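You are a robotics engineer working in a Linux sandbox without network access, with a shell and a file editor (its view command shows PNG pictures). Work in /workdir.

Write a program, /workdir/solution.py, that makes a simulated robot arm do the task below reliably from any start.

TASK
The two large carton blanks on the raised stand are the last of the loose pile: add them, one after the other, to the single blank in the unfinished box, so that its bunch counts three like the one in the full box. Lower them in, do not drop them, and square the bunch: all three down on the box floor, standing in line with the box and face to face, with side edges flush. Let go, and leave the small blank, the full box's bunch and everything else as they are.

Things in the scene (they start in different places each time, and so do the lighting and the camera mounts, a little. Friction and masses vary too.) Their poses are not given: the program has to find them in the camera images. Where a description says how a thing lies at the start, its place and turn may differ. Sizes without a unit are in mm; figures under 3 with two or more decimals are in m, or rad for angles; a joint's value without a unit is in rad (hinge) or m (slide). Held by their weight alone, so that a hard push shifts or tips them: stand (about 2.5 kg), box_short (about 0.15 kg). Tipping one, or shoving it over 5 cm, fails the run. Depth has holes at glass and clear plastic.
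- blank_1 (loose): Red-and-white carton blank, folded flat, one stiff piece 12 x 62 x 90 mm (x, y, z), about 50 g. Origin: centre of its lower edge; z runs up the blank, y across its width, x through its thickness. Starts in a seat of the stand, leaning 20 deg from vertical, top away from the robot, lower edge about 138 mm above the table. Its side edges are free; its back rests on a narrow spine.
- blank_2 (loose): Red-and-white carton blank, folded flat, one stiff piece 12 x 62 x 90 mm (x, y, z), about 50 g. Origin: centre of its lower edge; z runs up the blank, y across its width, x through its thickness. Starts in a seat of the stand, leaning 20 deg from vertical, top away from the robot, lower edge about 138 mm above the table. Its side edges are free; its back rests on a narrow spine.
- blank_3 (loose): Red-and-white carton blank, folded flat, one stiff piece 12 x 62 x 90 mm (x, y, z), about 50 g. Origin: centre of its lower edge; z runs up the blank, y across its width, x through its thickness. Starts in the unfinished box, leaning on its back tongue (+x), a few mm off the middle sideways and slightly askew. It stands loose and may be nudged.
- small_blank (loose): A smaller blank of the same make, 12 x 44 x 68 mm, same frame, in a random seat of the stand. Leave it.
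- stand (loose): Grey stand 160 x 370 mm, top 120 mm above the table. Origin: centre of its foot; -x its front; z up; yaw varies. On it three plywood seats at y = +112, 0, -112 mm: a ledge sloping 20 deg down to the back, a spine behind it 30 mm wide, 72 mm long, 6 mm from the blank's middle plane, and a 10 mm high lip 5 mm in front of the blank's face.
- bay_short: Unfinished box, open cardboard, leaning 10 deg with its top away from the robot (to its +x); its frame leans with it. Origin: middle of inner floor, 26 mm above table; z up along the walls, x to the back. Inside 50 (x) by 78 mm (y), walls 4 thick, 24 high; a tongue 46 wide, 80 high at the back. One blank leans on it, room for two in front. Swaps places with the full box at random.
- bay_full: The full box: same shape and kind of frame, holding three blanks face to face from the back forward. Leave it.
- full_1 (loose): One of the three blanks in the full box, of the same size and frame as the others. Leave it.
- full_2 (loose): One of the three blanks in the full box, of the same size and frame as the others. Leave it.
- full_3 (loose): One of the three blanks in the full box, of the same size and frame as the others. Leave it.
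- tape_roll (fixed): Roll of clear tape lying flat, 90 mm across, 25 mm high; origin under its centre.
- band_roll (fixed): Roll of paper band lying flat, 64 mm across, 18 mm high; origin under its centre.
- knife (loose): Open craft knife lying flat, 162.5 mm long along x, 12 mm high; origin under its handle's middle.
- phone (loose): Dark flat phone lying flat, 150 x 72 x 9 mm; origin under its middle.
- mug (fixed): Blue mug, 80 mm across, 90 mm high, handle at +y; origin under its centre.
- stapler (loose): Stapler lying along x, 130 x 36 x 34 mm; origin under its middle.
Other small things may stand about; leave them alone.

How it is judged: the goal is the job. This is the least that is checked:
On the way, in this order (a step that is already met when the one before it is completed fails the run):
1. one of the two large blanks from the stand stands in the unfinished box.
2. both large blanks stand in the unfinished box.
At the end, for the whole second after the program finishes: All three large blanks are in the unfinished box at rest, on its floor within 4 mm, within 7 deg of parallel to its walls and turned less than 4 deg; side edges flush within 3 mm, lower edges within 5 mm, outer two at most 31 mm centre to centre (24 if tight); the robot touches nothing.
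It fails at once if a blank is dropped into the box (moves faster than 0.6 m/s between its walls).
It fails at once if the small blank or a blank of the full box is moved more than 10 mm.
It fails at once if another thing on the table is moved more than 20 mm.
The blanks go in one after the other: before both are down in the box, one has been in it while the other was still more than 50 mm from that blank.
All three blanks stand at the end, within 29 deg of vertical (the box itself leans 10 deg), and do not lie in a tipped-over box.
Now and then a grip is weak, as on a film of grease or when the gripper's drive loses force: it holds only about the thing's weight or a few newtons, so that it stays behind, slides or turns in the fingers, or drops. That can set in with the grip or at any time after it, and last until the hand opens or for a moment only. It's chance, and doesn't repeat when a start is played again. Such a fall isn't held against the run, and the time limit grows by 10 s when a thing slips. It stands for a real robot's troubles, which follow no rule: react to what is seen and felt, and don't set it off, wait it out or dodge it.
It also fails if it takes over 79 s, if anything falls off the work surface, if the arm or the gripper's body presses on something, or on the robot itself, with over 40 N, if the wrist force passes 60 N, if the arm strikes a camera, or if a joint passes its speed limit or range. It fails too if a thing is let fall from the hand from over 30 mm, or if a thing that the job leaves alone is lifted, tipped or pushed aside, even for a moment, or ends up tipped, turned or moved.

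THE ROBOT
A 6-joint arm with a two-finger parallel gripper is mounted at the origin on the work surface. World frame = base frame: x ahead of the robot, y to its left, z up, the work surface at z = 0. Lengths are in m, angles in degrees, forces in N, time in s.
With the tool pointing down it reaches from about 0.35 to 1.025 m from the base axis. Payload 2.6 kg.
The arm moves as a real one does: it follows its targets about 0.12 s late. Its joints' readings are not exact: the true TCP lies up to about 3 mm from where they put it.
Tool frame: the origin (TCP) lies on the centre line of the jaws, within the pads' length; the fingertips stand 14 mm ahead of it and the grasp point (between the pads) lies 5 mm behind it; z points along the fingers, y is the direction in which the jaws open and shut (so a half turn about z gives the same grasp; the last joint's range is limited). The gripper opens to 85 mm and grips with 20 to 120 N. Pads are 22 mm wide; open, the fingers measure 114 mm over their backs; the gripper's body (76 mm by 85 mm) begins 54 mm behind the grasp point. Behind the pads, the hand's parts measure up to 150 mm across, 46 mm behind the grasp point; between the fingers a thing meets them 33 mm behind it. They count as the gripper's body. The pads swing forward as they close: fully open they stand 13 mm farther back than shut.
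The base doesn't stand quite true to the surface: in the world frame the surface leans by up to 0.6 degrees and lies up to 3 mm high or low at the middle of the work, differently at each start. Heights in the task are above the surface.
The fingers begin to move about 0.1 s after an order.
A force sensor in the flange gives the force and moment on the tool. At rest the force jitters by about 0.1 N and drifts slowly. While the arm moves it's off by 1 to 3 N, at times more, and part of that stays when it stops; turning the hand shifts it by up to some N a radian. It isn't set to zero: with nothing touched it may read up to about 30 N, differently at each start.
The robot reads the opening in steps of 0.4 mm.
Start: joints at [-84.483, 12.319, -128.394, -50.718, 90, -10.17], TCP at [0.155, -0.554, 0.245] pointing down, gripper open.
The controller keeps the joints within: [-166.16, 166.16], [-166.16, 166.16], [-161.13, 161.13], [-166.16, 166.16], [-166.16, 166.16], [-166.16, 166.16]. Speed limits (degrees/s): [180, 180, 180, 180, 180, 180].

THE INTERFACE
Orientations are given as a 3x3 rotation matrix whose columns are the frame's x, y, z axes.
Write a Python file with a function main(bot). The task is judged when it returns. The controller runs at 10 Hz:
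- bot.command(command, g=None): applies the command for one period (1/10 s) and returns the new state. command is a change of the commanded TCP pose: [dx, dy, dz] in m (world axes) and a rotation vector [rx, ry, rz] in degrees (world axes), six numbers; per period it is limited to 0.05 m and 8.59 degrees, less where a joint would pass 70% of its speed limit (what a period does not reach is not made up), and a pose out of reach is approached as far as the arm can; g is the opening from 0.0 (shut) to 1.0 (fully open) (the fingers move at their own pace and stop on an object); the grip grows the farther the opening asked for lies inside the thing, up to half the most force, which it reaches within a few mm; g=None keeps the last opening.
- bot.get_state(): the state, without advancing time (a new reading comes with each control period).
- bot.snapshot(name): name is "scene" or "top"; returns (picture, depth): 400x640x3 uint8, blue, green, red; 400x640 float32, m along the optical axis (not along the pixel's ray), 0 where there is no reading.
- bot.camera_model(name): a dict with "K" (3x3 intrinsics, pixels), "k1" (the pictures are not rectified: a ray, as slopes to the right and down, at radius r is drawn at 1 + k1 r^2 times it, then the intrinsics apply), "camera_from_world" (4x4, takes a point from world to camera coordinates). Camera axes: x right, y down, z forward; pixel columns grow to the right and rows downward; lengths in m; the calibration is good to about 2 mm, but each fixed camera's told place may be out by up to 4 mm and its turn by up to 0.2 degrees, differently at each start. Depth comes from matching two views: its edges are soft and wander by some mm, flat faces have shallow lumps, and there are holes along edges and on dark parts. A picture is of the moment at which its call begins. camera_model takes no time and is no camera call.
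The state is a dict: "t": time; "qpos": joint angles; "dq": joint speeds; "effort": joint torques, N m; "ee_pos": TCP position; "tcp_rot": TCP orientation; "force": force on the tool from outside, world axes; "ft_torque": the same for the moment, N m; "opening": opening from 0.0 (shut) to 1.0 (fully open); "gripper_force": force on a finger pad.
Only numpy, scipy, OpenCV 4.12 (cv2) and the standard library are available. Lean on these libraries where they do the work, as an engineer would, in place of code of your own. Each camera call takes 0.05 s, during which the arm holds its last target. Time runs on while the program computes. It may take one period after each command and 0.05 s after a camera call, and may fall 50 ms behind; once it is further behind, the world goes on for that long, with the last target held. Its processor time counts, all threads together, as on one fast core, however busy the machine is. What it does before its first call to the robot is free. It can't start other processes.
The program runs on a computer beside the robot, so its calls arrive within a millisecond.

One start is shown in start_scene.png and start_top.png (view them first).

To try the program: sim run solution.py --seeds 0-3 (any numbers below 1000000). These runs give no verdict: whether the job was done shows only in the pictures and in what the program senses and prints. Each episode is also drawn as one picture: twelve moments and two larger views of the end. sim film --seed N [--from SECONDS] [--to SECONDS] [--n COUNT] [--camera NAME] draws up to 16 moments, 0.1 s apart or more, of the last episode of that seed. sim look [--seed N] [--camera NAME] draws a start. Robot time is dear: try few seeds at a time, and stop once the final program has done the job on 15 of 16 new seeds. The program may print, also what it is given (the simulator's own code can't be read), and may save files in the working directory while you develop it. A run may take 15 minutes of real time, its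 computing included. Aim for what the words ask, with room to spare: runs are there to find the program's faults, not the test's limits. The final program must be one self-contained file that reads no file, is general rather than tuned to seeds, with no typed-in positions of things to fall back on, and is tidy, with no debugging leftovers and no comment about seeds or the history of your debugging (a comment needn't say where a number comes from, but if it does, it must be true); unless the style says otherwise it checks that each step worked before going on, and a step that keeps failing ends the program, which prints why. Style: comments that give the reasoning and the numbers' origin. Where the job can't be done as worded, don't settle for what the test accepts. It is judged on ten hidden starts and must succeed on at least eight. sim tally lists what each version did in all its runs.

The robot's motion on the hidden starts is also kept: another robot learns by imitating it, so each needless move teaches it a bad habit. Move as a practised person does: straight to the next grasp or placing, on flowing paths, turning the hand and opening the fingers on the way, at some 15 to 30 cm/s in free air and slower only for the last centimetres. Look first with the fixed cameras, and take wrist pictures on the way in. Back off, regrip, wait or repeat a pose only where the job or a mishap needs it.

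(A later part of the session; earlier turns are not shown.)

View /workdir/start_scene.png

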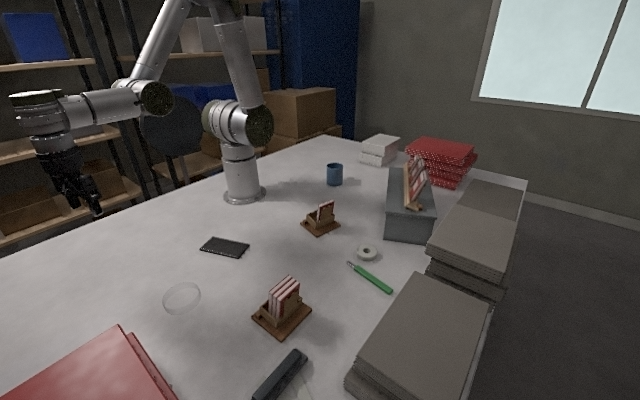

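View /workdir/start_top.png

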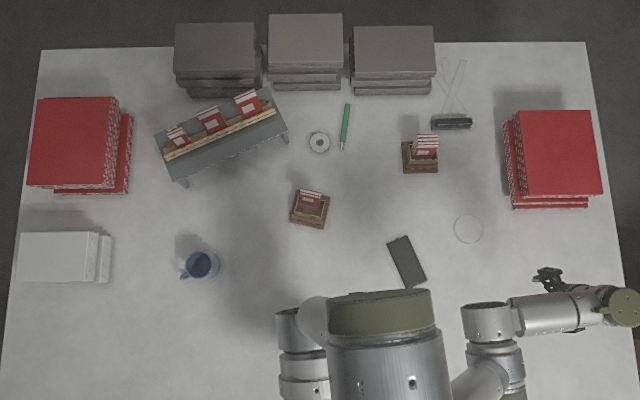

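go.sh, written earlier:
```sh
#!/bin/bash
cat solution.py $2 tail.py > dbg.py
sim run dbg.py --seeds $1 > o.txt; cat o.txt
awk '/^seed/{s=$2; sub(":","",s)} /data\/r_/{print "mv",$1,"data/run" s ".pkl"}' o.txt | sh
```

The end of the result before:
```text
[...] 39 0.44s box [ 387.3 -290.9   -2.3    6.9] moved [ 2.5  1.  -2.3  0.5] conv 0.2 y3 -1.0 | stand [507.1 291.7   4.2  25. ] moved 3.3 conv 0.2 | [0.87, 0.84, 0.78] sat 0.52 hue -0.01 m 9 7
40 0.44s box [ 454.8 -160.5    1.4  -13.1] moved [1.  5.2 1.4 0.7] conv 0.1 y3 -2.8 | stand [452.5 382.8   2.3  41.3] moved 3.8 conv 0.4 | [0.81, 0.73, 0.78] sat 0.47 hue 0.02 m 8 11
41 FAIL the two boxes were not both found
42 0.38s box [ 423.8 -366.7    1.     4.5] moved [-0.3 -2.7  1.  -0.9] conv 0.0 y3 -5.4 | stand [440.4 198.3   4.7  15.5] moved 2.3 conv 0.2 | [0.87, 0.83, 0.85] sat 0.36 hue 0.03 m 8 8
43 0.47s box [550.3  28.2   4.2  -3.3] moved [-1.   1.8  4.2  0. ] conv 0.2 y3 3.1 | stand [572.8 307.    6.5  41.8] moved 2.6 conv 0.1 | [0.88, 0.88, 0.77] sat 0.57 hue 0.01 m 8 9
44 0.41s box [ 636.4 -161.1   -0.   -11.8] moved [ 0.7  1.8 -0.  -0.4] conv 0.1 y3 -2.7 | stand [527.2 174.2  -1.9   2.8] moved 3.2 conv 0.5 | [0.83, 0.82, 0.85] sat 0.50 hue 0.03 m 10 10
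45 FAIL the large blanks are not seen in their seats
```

```bash
cd /workdir && cat -n solution.py | sed -n 1,620p
```

```bash
cd /workdir && cat -n solution.py | sed -n 620,1300p
```

```bash
cd /workdir && cat tstart.py off.py go.sh fmt.py d1.py cap.py vis.py
```

```text
     1	"""Add the stand's two large blanks to the unfinished box and square the bunch.
     2	
     3	Seeing.  A pixel is about 3 mm and depth is good to some 5 mm, so depth only says roughly
     4	where things are.  Poses come from fitting drawn models to the colour pictures, which
     5	places things relative to one another within about 0.5 mm.
     6	
     7	Handling.  A blank is taken by its side edges and filed like a card: foot first, held a
     8	little more upright than the box so that the pads stay clear of its neighbour, set down by
     9	touch, slid home and let go to lean back.  One pinch across all three makes the edges flush.
    10	
    11	Units are mm, degrees and N.  The "hand" frame is the tool frame turned over: origin at the
    12	TCP, z back up the fingers, y across the jaws, so that it lines up with a standing blank.
    13	Sizes are the task's unless a comment says otherwise.
    14	"""
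    15	import itertools
    16	
    17	import cv2
    18	import numpy as np
    19	from numpy.linalg import inv, norm
    20	from scipy import sparse
    21	from scipy.spatial.transform import Rotation
    22	
    23	cv2.setNumThreads(1)
    24	
    25	
    26	class Failure(Exception):
    27	    """The job cannot go on; the message says why."""
    28	
    29	
    30	class Mishap(Exception):
    31	    """The blank has to be taken again; `lost` if it must first be looked for."""
    32	
    33	    def __init__(self, what, lost=True):
    34	        super().__init__(what)
    35	        self.lost = lost
    36	
    37	
    38	# ------------------------------------------------------------------------------ geometry
    39	
    40	def pose(x=0.0, y=0.0, z=0.0, yaw=0.0, lean=0.0, roll=0.0):
    41	    """4x4 frame: shifted, then turned about z (yaw), y (lean) and x (roll)."""
    42	    angles = np.radians([yaw, lean, roll])
    43	    (ca, cb, cc), (sa, sb, sc) = np.cos(angles), np.sin(angles)
    44	    return np.array([[ca * cb, ca * sb * sc - sa * cc, ca * sb * cc + sa * sc, x],
    45	                     [sa * cb, sa * sb * sc + ca * cc, sa * sb * cc - ca * sc, y],
    46	                     [-sb, cb * sc, cb * cc, z],
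    47	                     [0, 0, 0, 1]])
    48	
    49	
    50	def unpose(frame):
    51	    """The six numbers from which pose() makes this frame."""
    52	    return np.r_[frame[:3, 3], Rotation.from_matrix(frame[:3, :3]).as_euler("ZYX", degrees=True)]
    53	
    54	
    55	def apply(frame, points):
    56	    return np.asarray(points) @ frame[:3, :3].T + frame[:3, 3]
    57	
    58	
    59	def azimuth(frame):
    60	    return np.degrees(np.arctan2(frame[1, 3], frame[0, 3]))
    61	
    62	
    63	def raised(frame, height):
    64	    """The frame, moved straight up to this height if it is lower."""
    65	    return pose(z=max(0, height - frame[2, 3])) @ frame
    66	
    67	
    68	def cuboid(x, y, z):
    69	    """The affine map that takes the cube [-1, 1]^3 to these three ranges."""
    70	    ranges = np.array([x, y, z], float)
    71	    matrix = np.diag(np.r_[np.diff(ranges).ravel() / 2, 1])
    72	    matrix[:3, 3] = ranges.mean(1)
    73	    return matrix
    74	
    75	
    76	def corners(cuboids):
    77	    cube = np.array([[*signs, 1] for signs in itertools.product((-1, 1), repeat=3)], float)
    78	    return cube @ cuboids[:, :3].transpose(0, 2, 1)
    79	
    80	
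    81	def inside(box, points):
    82	    return (abs(apply(inv(box), points)) < 1).all(-1)
    83	
    84	
    85	# -------------------------------------------------------------------------------- models
    86	# A shape is (materials, cuboids); a scene is a list of (shape, frame).  Parts overlap by
    87	# 0.05-0.1 mm so that no two faces coincide.  Colours are only first guesses (blue, green, red).
    88	
    89	RED, WHITE, CARD, BOARD, PLY, GREY, BACKGROUND, IGNORED = range(8)
    90	COLOURS = np.array([[50, 50, 140], [185, 185, 200], [70, 100, 135], [55, 78, 115],
    91	                    [105, 140, 165], [128, 126, 122]], np.float32)
    92	# Pictures are compared as damped brightness plus two colour differences, which shadows upset less.
    93	OPPONENT = np.array([[0.2, 0.3, 0.2], [0, -1, 1], [-0.7, 0.7, 0]], np.float32)
    94	
    95	
    96	def shape(*parts):
    97	    return np.array([part[0] for part in parts]), np.array([part[1] for part in parts])
    98	
    99	
   100	def blank_shape(width, height):
   101	    """Red faces on a white core; band and label in front, seam behind (print measured in pictures)."""
   102	    half, a, b = width / 2, width / 62, height / 90
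   103	    return shape((RED, cuboid((-6, 6), (-half, half), (0, height))),
   104	                 (WHITE, cuboid((-3.5, 3.5), (-half - 0.05, half + 0.05), (-0.05, height + 0.05))),
   105	                 (WHITE, cuboid((-6.05, -5), (0.05 - half, half - 0.05), (73 * b, 86.5 * b))),
   106	                 (WHITE, cuboid((-6.05, -5), (-11 * a, 24 * a), (26.5 * b, 56.5 * b))),
   107	                 (WHITE, cuboid((5, 6.05), (18.3 * a, 21.3 * a), (3.5 * b, 80 * b))))
   108	
   109	
   110	BLANK, SMALL_BLANK = blank_shape(62, 90), blank_shape(44, 68)
   111	MIDDLE = pose(z=45)             # a blank's centre
   112	
   113	BAY = pose(z=26, lean=10)       # a box's inner floor, seen from the table under it
   114	BACK_WALL = 25                  # x of the tongue's face in the bay
   115	BOX = shape((BOARD, cuboid((-52.5, 52.8), (-55, 55), (0, 7.6))),        # base plate and batten,
   116	            (BOARD, cuboid((-41.6, -29), (-48.7, 48.7), (1, 21))),      # measured in pictures
   117	            (CARD, BAY @ cuboid((-26, 26), (-40, 40), (-3, 0))),
   118	            (CARD, BAY @ cuboid((-29, -25), (-42.9, 42.9), (-3.1, 24))),
   119	            (CARD, BAY @ cuboid((25, 29), (-42.9, 42.9), (-3.1, 24))),
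   120	            (CARD, BAY @ cuboid((-28.9, 28.9), (-43, -39), (-3.1, 24.05))),
   121	            (CARD, BAY @ cuboid((-28.9, 28.9), (39, 43), (-3.1, 24.05))),
   122	            (CARD, BAY @ cuboid((25, 29), (-23, 23), (23, 80))))
   123	
   124	LEDGE = pose(z=138, lean=20)    # the middle seat, seen from the table under it
   125	SEATS = (112, 0, -112)
   126	STAND = shape((GREY, cuboid((-78, 78), (-185, 185), (119, 120))),
   127	              (PLY, LEDGE @ cuboid((-25, 28), (-168, 168), (-10, 0))),  # ledge, measured in pictures
   128	              (PLY, LEDGE @ cuboid((-18, -11), (-167.9, 167.9), (-1, 10))),
   129	              *[(PLY, LEDGE @ cuboid((6, 13), (y - 15, y + 15), (-1, 72))) for y in SEATS])
   130	
   131	
   132	def hand_shape(opening):
   133	    """Fingers, knuckles, body and wrist: left out of pictures, and kept clear of things."""
   134	    return shape((IGNORED, cuboid((-12, 12), (opening / 2 + 0.1, opening / 2 + 15), (-8, 45))),
   135	                 (IGNORED, cuboid((-12, 12), (-opening / 2 - 15, -opening / 2 - 0.1), (-8, 45))),
   136	                 (IGNORED, cuboid((-20, 20), (-72, 72), (42, 90))),
   137	                 (IGNORED, cuboid((-38, 38), (-43, 43), (59, 150))),
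   138	                 (IGNORED, cuboid((-48, 48), (-48, 48), (150, 275))))
   139	
   140	
   141	# ------------------------------------------------------------------- fitting to pictures
   142	
   143	class View:
   144	    """One picture with its depth and its camera."""
   145	
   146	    def __init__(self, bot, name):
   147	        model = bot.camera_model(name)
   148	        picture, depth = bot.snapshot(name)
   149	        self.bgr, self.depth = picture.astype(np.float32), depth * 1000
   150	        self.focal, self.centre, self.k1 = np.diag(model["K"])[:2], model["K"][:2, 2], model["k1"]
   151	        camera = inv(model["camera_from_world"])
   152	        self.axes, self.place = camera[:3, :3], camera[:3, 3] * 1000
   153	
   154	    def rays(self, u, v):
   155	        """World directions through these pixels, scaled to unit depth."""
   156	        x, y = (u - self.centre[0]) / self.focal[0], (v - self.centre[1]) / self.focal[1]
   157	        scale = 1.0
   158	        for _ in range(3):      # undo the lens distortion by iteration
   159	            scale = 1 / (1 + self.k1 * (x * x + y * y) * scale * scale)
   160	        return np.stack([x * scale, y * scale, np.ones_like(x)], -1) @ self.axes.T
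   161	
   162	    def project(self, points):
   163	        local = (points - self.place) @ self.axes
   164	        slope = local[..., :2] / local[..., 2:]
   165	        return slope * (1 + self.k1 * (slope * slope).sum(-1, keepdims=True)) * self.focal + self.centre
   166	
   167	    def cloud(self, step=1):
   168	        """A world point per pixel; NaN at holes."""
   169	        v, u = np.indices(self.depth.shape)[:, ::step, ::step]
   170	        depth = self.depth[::step, ::step, None]
   171	        return self.place + self.rays(u, v) * np.where(depth > 0, depth, np.nan)
   172	
   173	    def beyond(self, points):
   174	        """How far behind each point the measured surface lies; NaN at holes."""
   175	        u, v = np.moveaxis(np.rint(self.project(points)).astype(int), -1, 0)
   176	        depth = self.depth[v.clip(0, self.depth.shape[0] - 1), u.clip(0, self.depth.shape[1] - 1)]
   177	        return np.where(depth > 0, depth - (points - self.place) @ self.axes[:, 2], np.nan)
   178	
   179	
   180	def blur(image, sigma):
   181	    return cv2.GaussianBlur(image, (0, 0), sigma, borderType=cv2.BORDER_REPLICATE).reshape(image.shape)
   182	
   183	
   184	def local_mean(image, mask, sigma):
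   185	    """Blur that draws on the masked pixels only."""
   186	    weight = mask.astype(np.float32)[..., None]
   187	    return blur(image * weight, sigma) / (blur(weight, sigma) + 1e-12)
   188	
   189	
   190	def grow(mask, pixels):
   191	    return cv2.dilate(mask.astype(np.uint8), np.ones((2 * pixels + 1,) * 2)) > 0
   192	
   193	
   194	def flatten(scene):
   195	    """A scene as one shape in world coordinates."""
   196	    return np.concatenate([s[0] for s, _ in scene]), np.concatenate([frame @ s[1] for s, frame in scene])
   197	
   198	
   199	class Patch:
   200	    """The part of a view around some cuboids, with 3 x 3 rays a pixel to draw them by."""
   201	
   202	    def __init__(self, view, cuboids):
   203	        self.view = view
   204	        uv, size = view.project(corners(cuboids).reshape(-1, 3)), np.array(view.depth.shape[::-1])
   205	        self.low = np.clip(uv.min(0) - 8, 0, size - 8).astype(int)
   206	        high = np.clip(uv.max(0) + 9, self.low + 8, size).astype(int)
   207	        window = np.s_[self.low[1]:high[1], self.low[0]:high[0]]
   208	        self.image, self.depth = view.bgr[window] @ OPPONENT.T, view.depth[window]
   209	        i, j = np.indices(3 * np.array(self.depth.shape))
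   210	        # The grid is sheared so that an upright or level edge meets nine offsets, not three.
   211	        rays = view.rays(self.low[0] + (j - 1 + (i % 3 - 1) / 3) / 3,
   212	                         self.low[1] + (i - 1 - (j % 3 - 1) / 3) / 3)
   213	        self.rays = np.ascontiguousarray(np.moveaxis(rays, -1, 0), np.float32)
   214	        self.pixel = i // 3 * self.depth.shape[1] + j // 3
   215	
   216	    def render(self, cuboids):
   217	        """Per ray: the face met first (3 x cuboid + axis; 3 x count for none) and its depth."""
   218	        face = np.full(self.pixel.shape, 3 * len(cuboids))
   219	        depth = np.full(self.pixel.shape, np.inf, np.float32)
   220	        uv = 3 * (self.view.project(corners(cuboids)) - self.low)
   221	        low, high = np.maximum(uv.min(1), 0).astype(int), np.maximum(uv.max(1) + 3, 0).astype(int)
   222	        for k, to_cube in enumerate(inv(cuboids).astype(np.float32)):
   223	            rows, cols = np.s_[low[k, 1]:high[k, 1], low[k, 0]:high[k, 0]]
   224	            step = 1 / (np.tensordot(to_cube[:3, :3], self.rays[:, rows, cols], 1) + np.float32(1e-12))
   225	            middle = -apply(to_cube, self.view.place).astype(np.float32)[:, None, None] * step
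   226	            entries = middle - abs(step)
   227	            entry = entries.max(0)
   228	            hit = (entry < (middle + abs(step)).min(0)) & (entry < depth[rows, cols])
   229	            axis = np.maximum(entries[1] == entry, 2 * (entries[2] == entry))
   230	            np.copyto(depth[rows, cols], entry, where=hit)
   231	            np.copyto(face[rows, cols], 3 * k + axis, where=hit)
   232	        return face, depth
   233	
   234	    def slopes(self, face, depth, colour, flow):
   235	        """How the drawing changes with each parameter: every edge moves with its nearer side.
   236	
   237	        colour is per ray; flow[cuboid, parameter] is the 3x4 map from a point to its motion.
   238	        """
   239	        total = 0
   240	        for down in (0, 1):
   241	            i, j = np.nonzero(np.diff(face, axis=1 - down))
   242	            i2, j2 = i + down, j + 1 - down
   243	            first = depth[i, j] < depth[i2, j2]
   244	            front = np.where(first, i, i2), np.where(first, j, j2)
   245	            point = self.view.place + self.rays[:, front[0], front[1]].T * depth[front][:, None]
   246	            per_mm = self.view.project(point[:, None] + np.eye(3)) - self.view.project(point)[:, None]
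   247	            terms = per_mm[..., down, None] * np.c_[point, np.ones(len(i))][:, None]
   248	            shift = np.einsum("eab,epab->ep", terms, flow[face[front] // 3])
   249	            # A pair of rays spans a third of a pixel; each of its two pixels gets half.
   250	            change = shift[:, :, None] * (colour[i, j] - colour[i2, j2])[:, None] / 6
   251	            pixels, edges = np.r_[self.pixel[i, j], self.pixel[i2, j2]], np.tile(np.arange(len(i)), 2)
   252	            spread = sparse.csr_matrix((np.ones(len(edges)), (pixels, edges)), (self.depth.size, len(i)))
   253	            total = total + spread @ change.reshape(len(i), -1)
   254	        return total.astype(np.float32).reshape(*self.depth.shape, -1)
   255	
   256	    def compare(self, materials, cuboids, flow, sigma):
   257	        """Gauss-Newton terms (J'J, J'r) and mean squared misfit of drawing against picture."""
   258	        face, depth = self.render(cuboids)
   259	        seen = np.bincount(face.ravel(), minlength=3 * len(cuboids) + 1) > 0
   260	        material, label = np.append(np.repeat(materials, 3), BACKGROUND)[seen], (np.cumsum(seen) - 1)[face]
   261	        cover = np.bincount((self.pixel * len(material) + label).ravel(), minlength=self.depth.size * len(material))
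   262	        cover = cover.reshape(*self.depth.shape, -1).astype(np.float32) / 9
   263	        solid = material < BACKGROUND
   264	
   265	        # Use the model's outline and a rim around it, less what the hand or the arm hides.
   266	        rim = int(0.5 + 1.7 * sigma)
   267	        outline = grow(cover[..., solid].any(-1), rim)
   268	        nearest = cv2.erode(np.minimum(depth[1::3, 1::3], 9000), np.ones((9, 9)))
   269	        hidden = grow((self.depth > 0) & (self.depth < nearest - 60) & (nearest < 9000), 2)
< truncated lines 270-378 >
...        self.height = self.points[..., 2] - self.points[..., :2] @ plane[:2] - plane[2]
   379	        white = np.median(view.bgr[::4, ::4][abs(self.height[::4, ::4]) < 4], 0)
   380	        blue, green, red = np.moveaxis(view.bgr / white, -1, 0)
   381	        # By hue, which glare leaves alone: green's place from blue (0) to red (1) is about 0.05
   382	        # on a blank and 0.5 on cardboard and plywood.
   383	        warm, hue = red - blue > 0.14 * red, (green - blue) / np.maximum(red - blue, 1e-3)
   384	        self.red, self.brown = warm & (hue < 0.25), warm & (hue > 0.25) & (hue < 0.85)
   385	
   386	    def between(self, low, high):
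   387	        return (self.height > low) & (self.height < high)
   388	
   389	
   390	def find_box(survey):
   391	    """Rough x, y, yaw of the unfinished box: of the two brown squares, that with less blank on top."""
   392	    tops, found = survey.points[survey.between(90, 130)][:, :2], []
   393	    for blob in blobs(survey.brown & survey.between(-10, 70), 250):
   394	        centre, sides, angle = cv2.minAreaRect(survey.points[blob][:, :2].astype(np.float32))
   395	        yaw = (angle + 45) % 90 - 45        # a box's back is away from the robot
   396	        filling = (norm(tops - apply(pose(*centre, yaw=yaw), [25, 0, 0])[:2], axis=1) < 50).sum()
   397	        if 85 < min(sides) and max(sides) < 135 and filling > 30:
   398	            found.append((filling, *centre, yaw))
   399	    if len(found) < 2:
   400	        raise Failure("the two boxes were not both found")
   401	    return min(found)[1:]
   402	
   403	
   404	def find_stand(survey, top):
   405	    """Rough frame of the stand, by its plywood ledge; each blank's sideways offset; the small one's seat."""
   406	    strips = blobs(survey.brown & survey.between(115, 165), 60, bridge=5)
   407	    if not strips:
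   408	        raise Failure("the stand was not found")
   409	    wood = survey.points[np.any(strips, 0)]
   410	    dx, dy, x, y = cv2.fitLine(wood[:, :2].astype(np.float32), cv2.DIST_HUBER, 10, 0.01, 0.01).ravel()
   411	    frame = pose(x, y, yaw=np.degrees(np.arctan2(dy, dx)) % 180 - 90)
   412	    wood = apply(inv(frame), wood)
   413	    frame = frame @ pose(y=np.percentile(wood[abs(wood[:, 0]) < 30, 1], [0.5, 99.5]).mean())
   414	
   415	    mask = survey.red & survey.between(140, 225)
   416	    to_ledge = inv(frame @ LEDGE)
   417	    red = apply(to_ledge, np.c_[survey.points[mask][:, :2], survey.height[mask]])
   418	    seated = [(abs(red[:, 1] - y) < 50) & (abs(red[:, 0]) < 35) for y in SEATS]
   419	    if min(face.sum() for face in seated) < 15:
   420	        raise Failure("a seat of the stand is empty")
   421	    front = np.median(red[np.any(seated, 0), 0])
   422	    # Depth smears at the edges, so take each face's extent where its rays meet the faces' plane.
   423	    eye = apply(to_ledge, top.place)
   424	    across = eye[1] + (red[:, 1] - eye[1]) * (front - eye[0]) / (red[:, 0] - eye[0])
   425	    offsets = np.array([np.percentile(across[face], [5, 95]).mean() for face in seated]) - SEATS
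   426	    frame = frame @ pose((front + 6) / LEDGE[0, 0], offsets.mean())
   427	    return frame, offsets - offsets.mean(), np.argmin([face.sum() for face in seated])
   428	
   429	
   430	PAD = pose(z=11)    # middle of the pads in the hand frame at a blank's width; they are about 37 long
   431	
   432	
   433	class World:
   434	    """What the cameras have told: the stand, the box, and the bunch in it."""
   435	
   436	    def __init__(self, bot):
   437	        self.bot = bot
   438	        views = [View(bot, "top"), View(bot, "scene")]
   439	        planes = [table_plane(view) for view in views]
   440	        slope = np.mean(planes, 0)[:2]
   441	        self.tilt = pose(lean=-np.degrees(slope[0]), roll=np.degrees(slope[1]))
   442	        self.first = Survey(views[0], planes[0])
   443	
   444	        x, y, yaw = find_box(self.first)
   445	        self.box = np.array([x, y, 0, yaw])
   446	        self.bunch = [self.slot(0, 0)]          # per blank, the six numbers of its centre in the bay
   447	        stand, offsets, small = find_stand(self.first, views[0])
   448	        self.fit_bunch(views, [20, 20, 3, 10], [0.7, 5, 0.3, 2, 0.7, 0.3],
   449	                       blurs=(2, 2, 1.5, 1, 1, 0.7, 0.5, 0.5), discord=3)
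   450	
   451	        # From here on both cameras agree at the box.  Depth is off in scale by up to 1 %:
   452	        # set that right by the table, on which the box has just been placed.
   453	        self.places = [view.place for view in views]
   454	        self.plane = np.r_[slope, self.box[2] - slope @ self.box[:2]]
   455	        self.scales = []
   456	        for view in views:
   457	            beyond = view.beyond(self.table_grid())
   458	            error = beyond / ((self.table_grid() - view.place) @ view.axes[:, 2])
   459	            self.scales.append(1 / (1 + np.median(error[abs(beyond) < 25])))
   460	            view.depth *= self.scales[-1]
   461	        if presence(views, self.in_bay(self.bunch[0]), [(BOX, self.on_table(*self.box))]) < 0.5:
   462	            raise Failure("no blank is seen in the unfinished box")
   463	
   464	        def scene(x):
   465	            frame = self.on_table(*x[:4])
   466	            return [(STAND, frame)] + [(SMALL_BLANK if k == small else BLANK, frame @ LEDGE @ pose(y=y + x[4 + k]))
   467	                                       for k, y in enumerate(SEATS)]
   468	        x, y, _, yaw = unpose(stand)[:4]
   469	        found = scene(fit(views, scene, np.r_[x, y, self.plane @ [x, y, 1], yaw, offsets],
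   470	                          [15, 15, 2, 5, 4, 4, 4], blurs=(2, 1.5, 1, 0.7, 0.7), discord=1.5)[0])
   471	        self.stand = found[0][1]
   472	        self.seated = [frame for kind, frame in found if kind is BLANK]
   473	        if min(presence(views, blank, found[:1]) for blank in self.seated) < 0.5:
   474	            raise Failure("the large blanks are not seen in their seats")
   475	
   476	    def table_grid(self):
   477	        """Points on the work surface, 20 mm apart, over the middle of the arm's reach."""
   478	        x, y = np.mgrid[360:761:20, -440:441:20].reshape(2, -1)
   479	        return np.c_[x, y, np.c_[x, y, np.ones(len(x))] @ self.plane]
   480	
   481	    def on_table(self, x, y, z, yaw):
   482	        return pose(x, y, z) @ self.tilt @ pose(yaw=yaw)
   483	
   484	    def bay(self):
   485	        return self.on_table(*self.box) @ BAY
   486	
   487	    def in_bay(self, numbers):
   488	        return self.bay() @ pose(*numbers) @ inv(MIDDLE)
   489	
   490	    @staticmethod
   491	    def slot(index, side):
   492	        """Where the index-th blank from the back has its centre in a tight bunch."""
   493	        return np.array([BACK_WALL - 6 - 12 * index, side, 45, 0, 0, 0], float)
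   494	
   495	    def box_scene(self, box, bunch):
   496	        base = self.on_table(*box)
   497	        return [(BOX, base)] + [(BLANK, base @ BAY @ pose(*b) @ inv(MIDDLE)) for b in bunch]
   498	
   499	    def look(self):
   500	        # The scene picture comes first, so that it is of the same moment as the arm's last reading.
   501	        views = [View(self.bot, "scene"), View(self.bot, "top")][::-1]
   502	        for view, place, scale in zip(views, self.places, self.scales):
   503	            view.place, view.depth = place, view.depth * scale
   504	        return views
   505	
   506	    def fit_bunch(self, views, box_spread, blank_spread, **options):
   507	        x = fit(views, lambda x: self.box_scene(x[:4], x[4:].reshape(-1, 6)),
   508	                np.r_[self.box, np.ravel(self.bunch)],
   509	                np.r_[box_spread, np.tile(blank_spread, len(self.bunch))], **options)[0]
   510	        self.box, self.bunch = x[:4], list(x[4:].reshape(-1, 6))
   511	
   512	    def track_box(self, views):
   513	        """Follow the box, which is light, as one piece with its bunch."""
   514	        self.box = fit(views, lambda x: self.box_scene(x, self.bunch), self.box, [10, 10, 0.01, 6],
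   515	                       blurs=(3, 2, 2, 1.5, 1))[0]
   516	
   517	    def check_bunch(self, views):
   518	        """Measure box and bunch anew; returns the front blank's presence, or 0 if it stands awry."""
   519	        self.bunch = [self.slot(k, blank[1]) for k, blank in enumerate(self.bunch)]
   520	        self.track_box(views)       # first, or the stripes of the bunch may match one blank off
   521	        self.fit_bunch(views, [2, 2, 0.01, 1.5], [2, 3, 0.8, 2, 2, 1], blurs=(1.5, 1, 0.7, 0.5, 0.5))
   522	        _, _, z, yaw, lean, roll = self.bunch[-1]
   523	        if abs(z - 45) > 4 or max(abs(yaw), abs(lean), 3 * abs(roll)) > 12:
   524	            return 0
   525	        return presence(views, self.in_bay(self.bunch[-1]), self.box_scene(self.box, self.bunch[:-1]))
   526	
   527	    def sight(self, views, hand, held, side_spread):
   528	        """Where the blank is in the hand: (function from six numbers to its frame, those, covariance).
   529	
   530	        The result takes in the offset between cameras and arm, so moves made by it land right in
   531	        the box.  The wrist mostly hides the blank from the top camera; the distance along the scene
   532	        camera's ray then stays uncertain, which the covariance shows.
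   533	        """
   534	        def grip(x):
   535	            return PAD @ pose(*x) @ inv(PAD) @ held
   536	
   537	        # It may have slid or turned between the pads: try such poses against depth first.
   538	        slips = np.array([(x, 0, z, 0, lean, 0) for x in (-5, 0, 5) for z in range(-30, 11, 5)
   539	                          for lean in range(-40, 41, 5)], float)
   540	        dots = np.array([(0, y, z, 1) for y in (-26, -13, 0, 13, 26) for z in range(3, 90, 7)], float)
   541	        dots = dots @ np.array([hand @ grip(x) for x in slips])[:, :3].swapaxes(1, 2)
   542	        beyond = np.array([view.beyond(dots) for view in views])
   543	        score = ((beyond > -30) & (beyond < 8)).sum((0, 2)) - (beyond > 15).sum((0, 2))
   544	        guess = slips[np.argmax(score - 0.35 * norm(slips, axis=1))]
   545	
   546	        fingers = [(hand_shape(62), hand)]
   547	        x, covariance, _ = fit(views, lambda x: [(BLANK, hand @ grip(x))] + fingers, guess,
   548	                               [6, side_spread, 8, 0.7, 6, 0.7])
   549	        if presence(views, hand @ grip(x), fingers) < 0.45:
   550	            raise Mishap("the blank is not seen in the hand")
   551	
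   552	        # If that agrees with no slip at all (chi-square, three values), the planned grip narrows it down.
   553	        rows, noise = np.eye(6)[[0, 2, 4]], np.diag([2.5, 3, 1.5]) ** 2
   554	        if rows @ x @ inv(rows @ covariance @ rows.T + noise) @ rows @ x < 11:
   555	            x, covariance = update(x, covariance, rows, -rows @ x, noise)
   556	        return grip, x, covariance
   557	
   558	    def refit(self, views, blank, spread, **options):
   559	        """A lone blank's frame fitted from this guess, and the misfit."""
   560	        def frame(x):
   561	            return blank @ MIDDLE @ pose(*x) @ inv(MIDDLE)
   562	        x, _, misfit = fit(views, lambda x: [(BLANK, frame(x))], np.zeros(6), spread, **options)
   563	        return frame(x), misfit
   564	
   565	    def dropped_in(self, views, side):
   566	        """Whether one more blank than expected stands in the box; if so, count it in."""
   567	        before = self.box, list(self.bunch)
   568	        self.bunch.append(self.slot(len(self.bunch), side))
   569	        if self.check_bunch(views) > 0.65:
   570	            return True
   571	        self.box, self.bunch = before
   572	        return False
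   573	
   574	    def find_stray(self, views):
   575	        """A blank outside the bunch that lies where none lay at first, or None."""
   576	        survey = Survey(views[0], self.plane)
   577	        change = abs(survey.height - self.first.height)     # NaN at holes, which pass the second test
   578	        fresh = survey.red & survey.between(-5, 240) & ((change > 20) | ~(change < 6) & ~self.first.red)
   579	        front = self.slot(len(self.bunch) - 1, 0)[0] - 6
   580	        fresh &= ~inside(self.bay() @ cuboid((front - 7, 35), (-45, 45), (-5, 97)), survey.points)
   581	        pieces = blobs(fresh, 80, bridge=5)
   582	        if not pieces:
   583	            return None
   584	        points = survey.points[max(pieces, key=np.sum)]
   585	        centre = np.median(points, 0)
   586	        axes = np.linalg.svd(points - centre, full_matrices=False)[2]
   587	        normal = axes[2] * np.sign(axes[2] @ (views[0].place - centre))
   588	        flat = np.c_[normal, axes[0], np.cross(normal, axes[0])]
   589	        middle, _, angle = cv2.minAreaRect(((points - centre) @ flat[:, 1:]).astype(np.float32))
   590	        face = np.block([[flat, centre[:, None]], [np.zeros(3), 1]]) @ pose(-6, *middle, roll=angle)
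   591	        # The print tells top from foot and front from back: try the eight ways to lie.
   592	        ways = [face @ pose(roll=roll) @ pose(yaw=yaw) @ inv(MIDDLE)
   593	                for roll in (0, 90, 180, 270) for yaw in (0, 180)]
   594	        blank = min((self.refit(views, way, [4, 10, 10, 5, 5, 10], blurs=(3, 2, 2, 1.5, 1, 0.7, 0.5, 0.5))
   595	                     for way in ways), key=lambda result: result[1])[0]
   596	        x, y, z = apply(blank, MIDDLE[:3, 3])
   597	        table = self.plane @ [x, y, 1]
   598	        if abs(blank[2, 0]) > 0.985 and z - table < 12:     # flat on the table, so its height is known
   599	            heading = np.degrees(np.arctan2(blank[1, 2], blank[0, 2]))
   600	            return (self.on_table(x, y, table + 6, heading) @ pose(lean=90)
   601	                    @ pose(yaw=180 * (blank[2, 0] > 0)) @ inv(MIDDLE))
   602	        return blank
   603	
   604	
   605	# ------------------------------------------------------------------------------- the arm
   606	
   607	START = pose(155, -554, 245, yaw=-84.483 + 10.17)   # yaw is joint 1 less joint 6
   608	# Link lengths, fitted to logged joint angles and TCP poses.
   609	SHOULDER, UPPER_ARM, FOREARM, SIDESTEP, WRIST_LINK, TOOL = 325.2, 443.9, 374.0, 101.5, 234.4, 224.1
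   610	FAST = 280          # mm/s in free air
   611	MM_PER_DEGREE = 3   # turning counts as path length at this rate
   612	
   613	
   614	def wrist_link(hand):
   615	    """The ends of the link between joints 5 and 4, or None where the arm has no room to spare."""
   616	    wrist = apply(hand, [0, 0, TOOL])
   617	    if norm(wrist[:2]) < 250:
   618	        return None
   619	    base = pose(yaw=np.degrees(np.arctan2(wrist[1], wrist[0]) - np.arcsin(SIDESTEP / norm(wrist[:2]))))
   620	    pitch, tilt, spin = Rotation.from_matrix((inv(base) @ hand)[:3, :3]).as_euler("YXZ", degrees=True)
```

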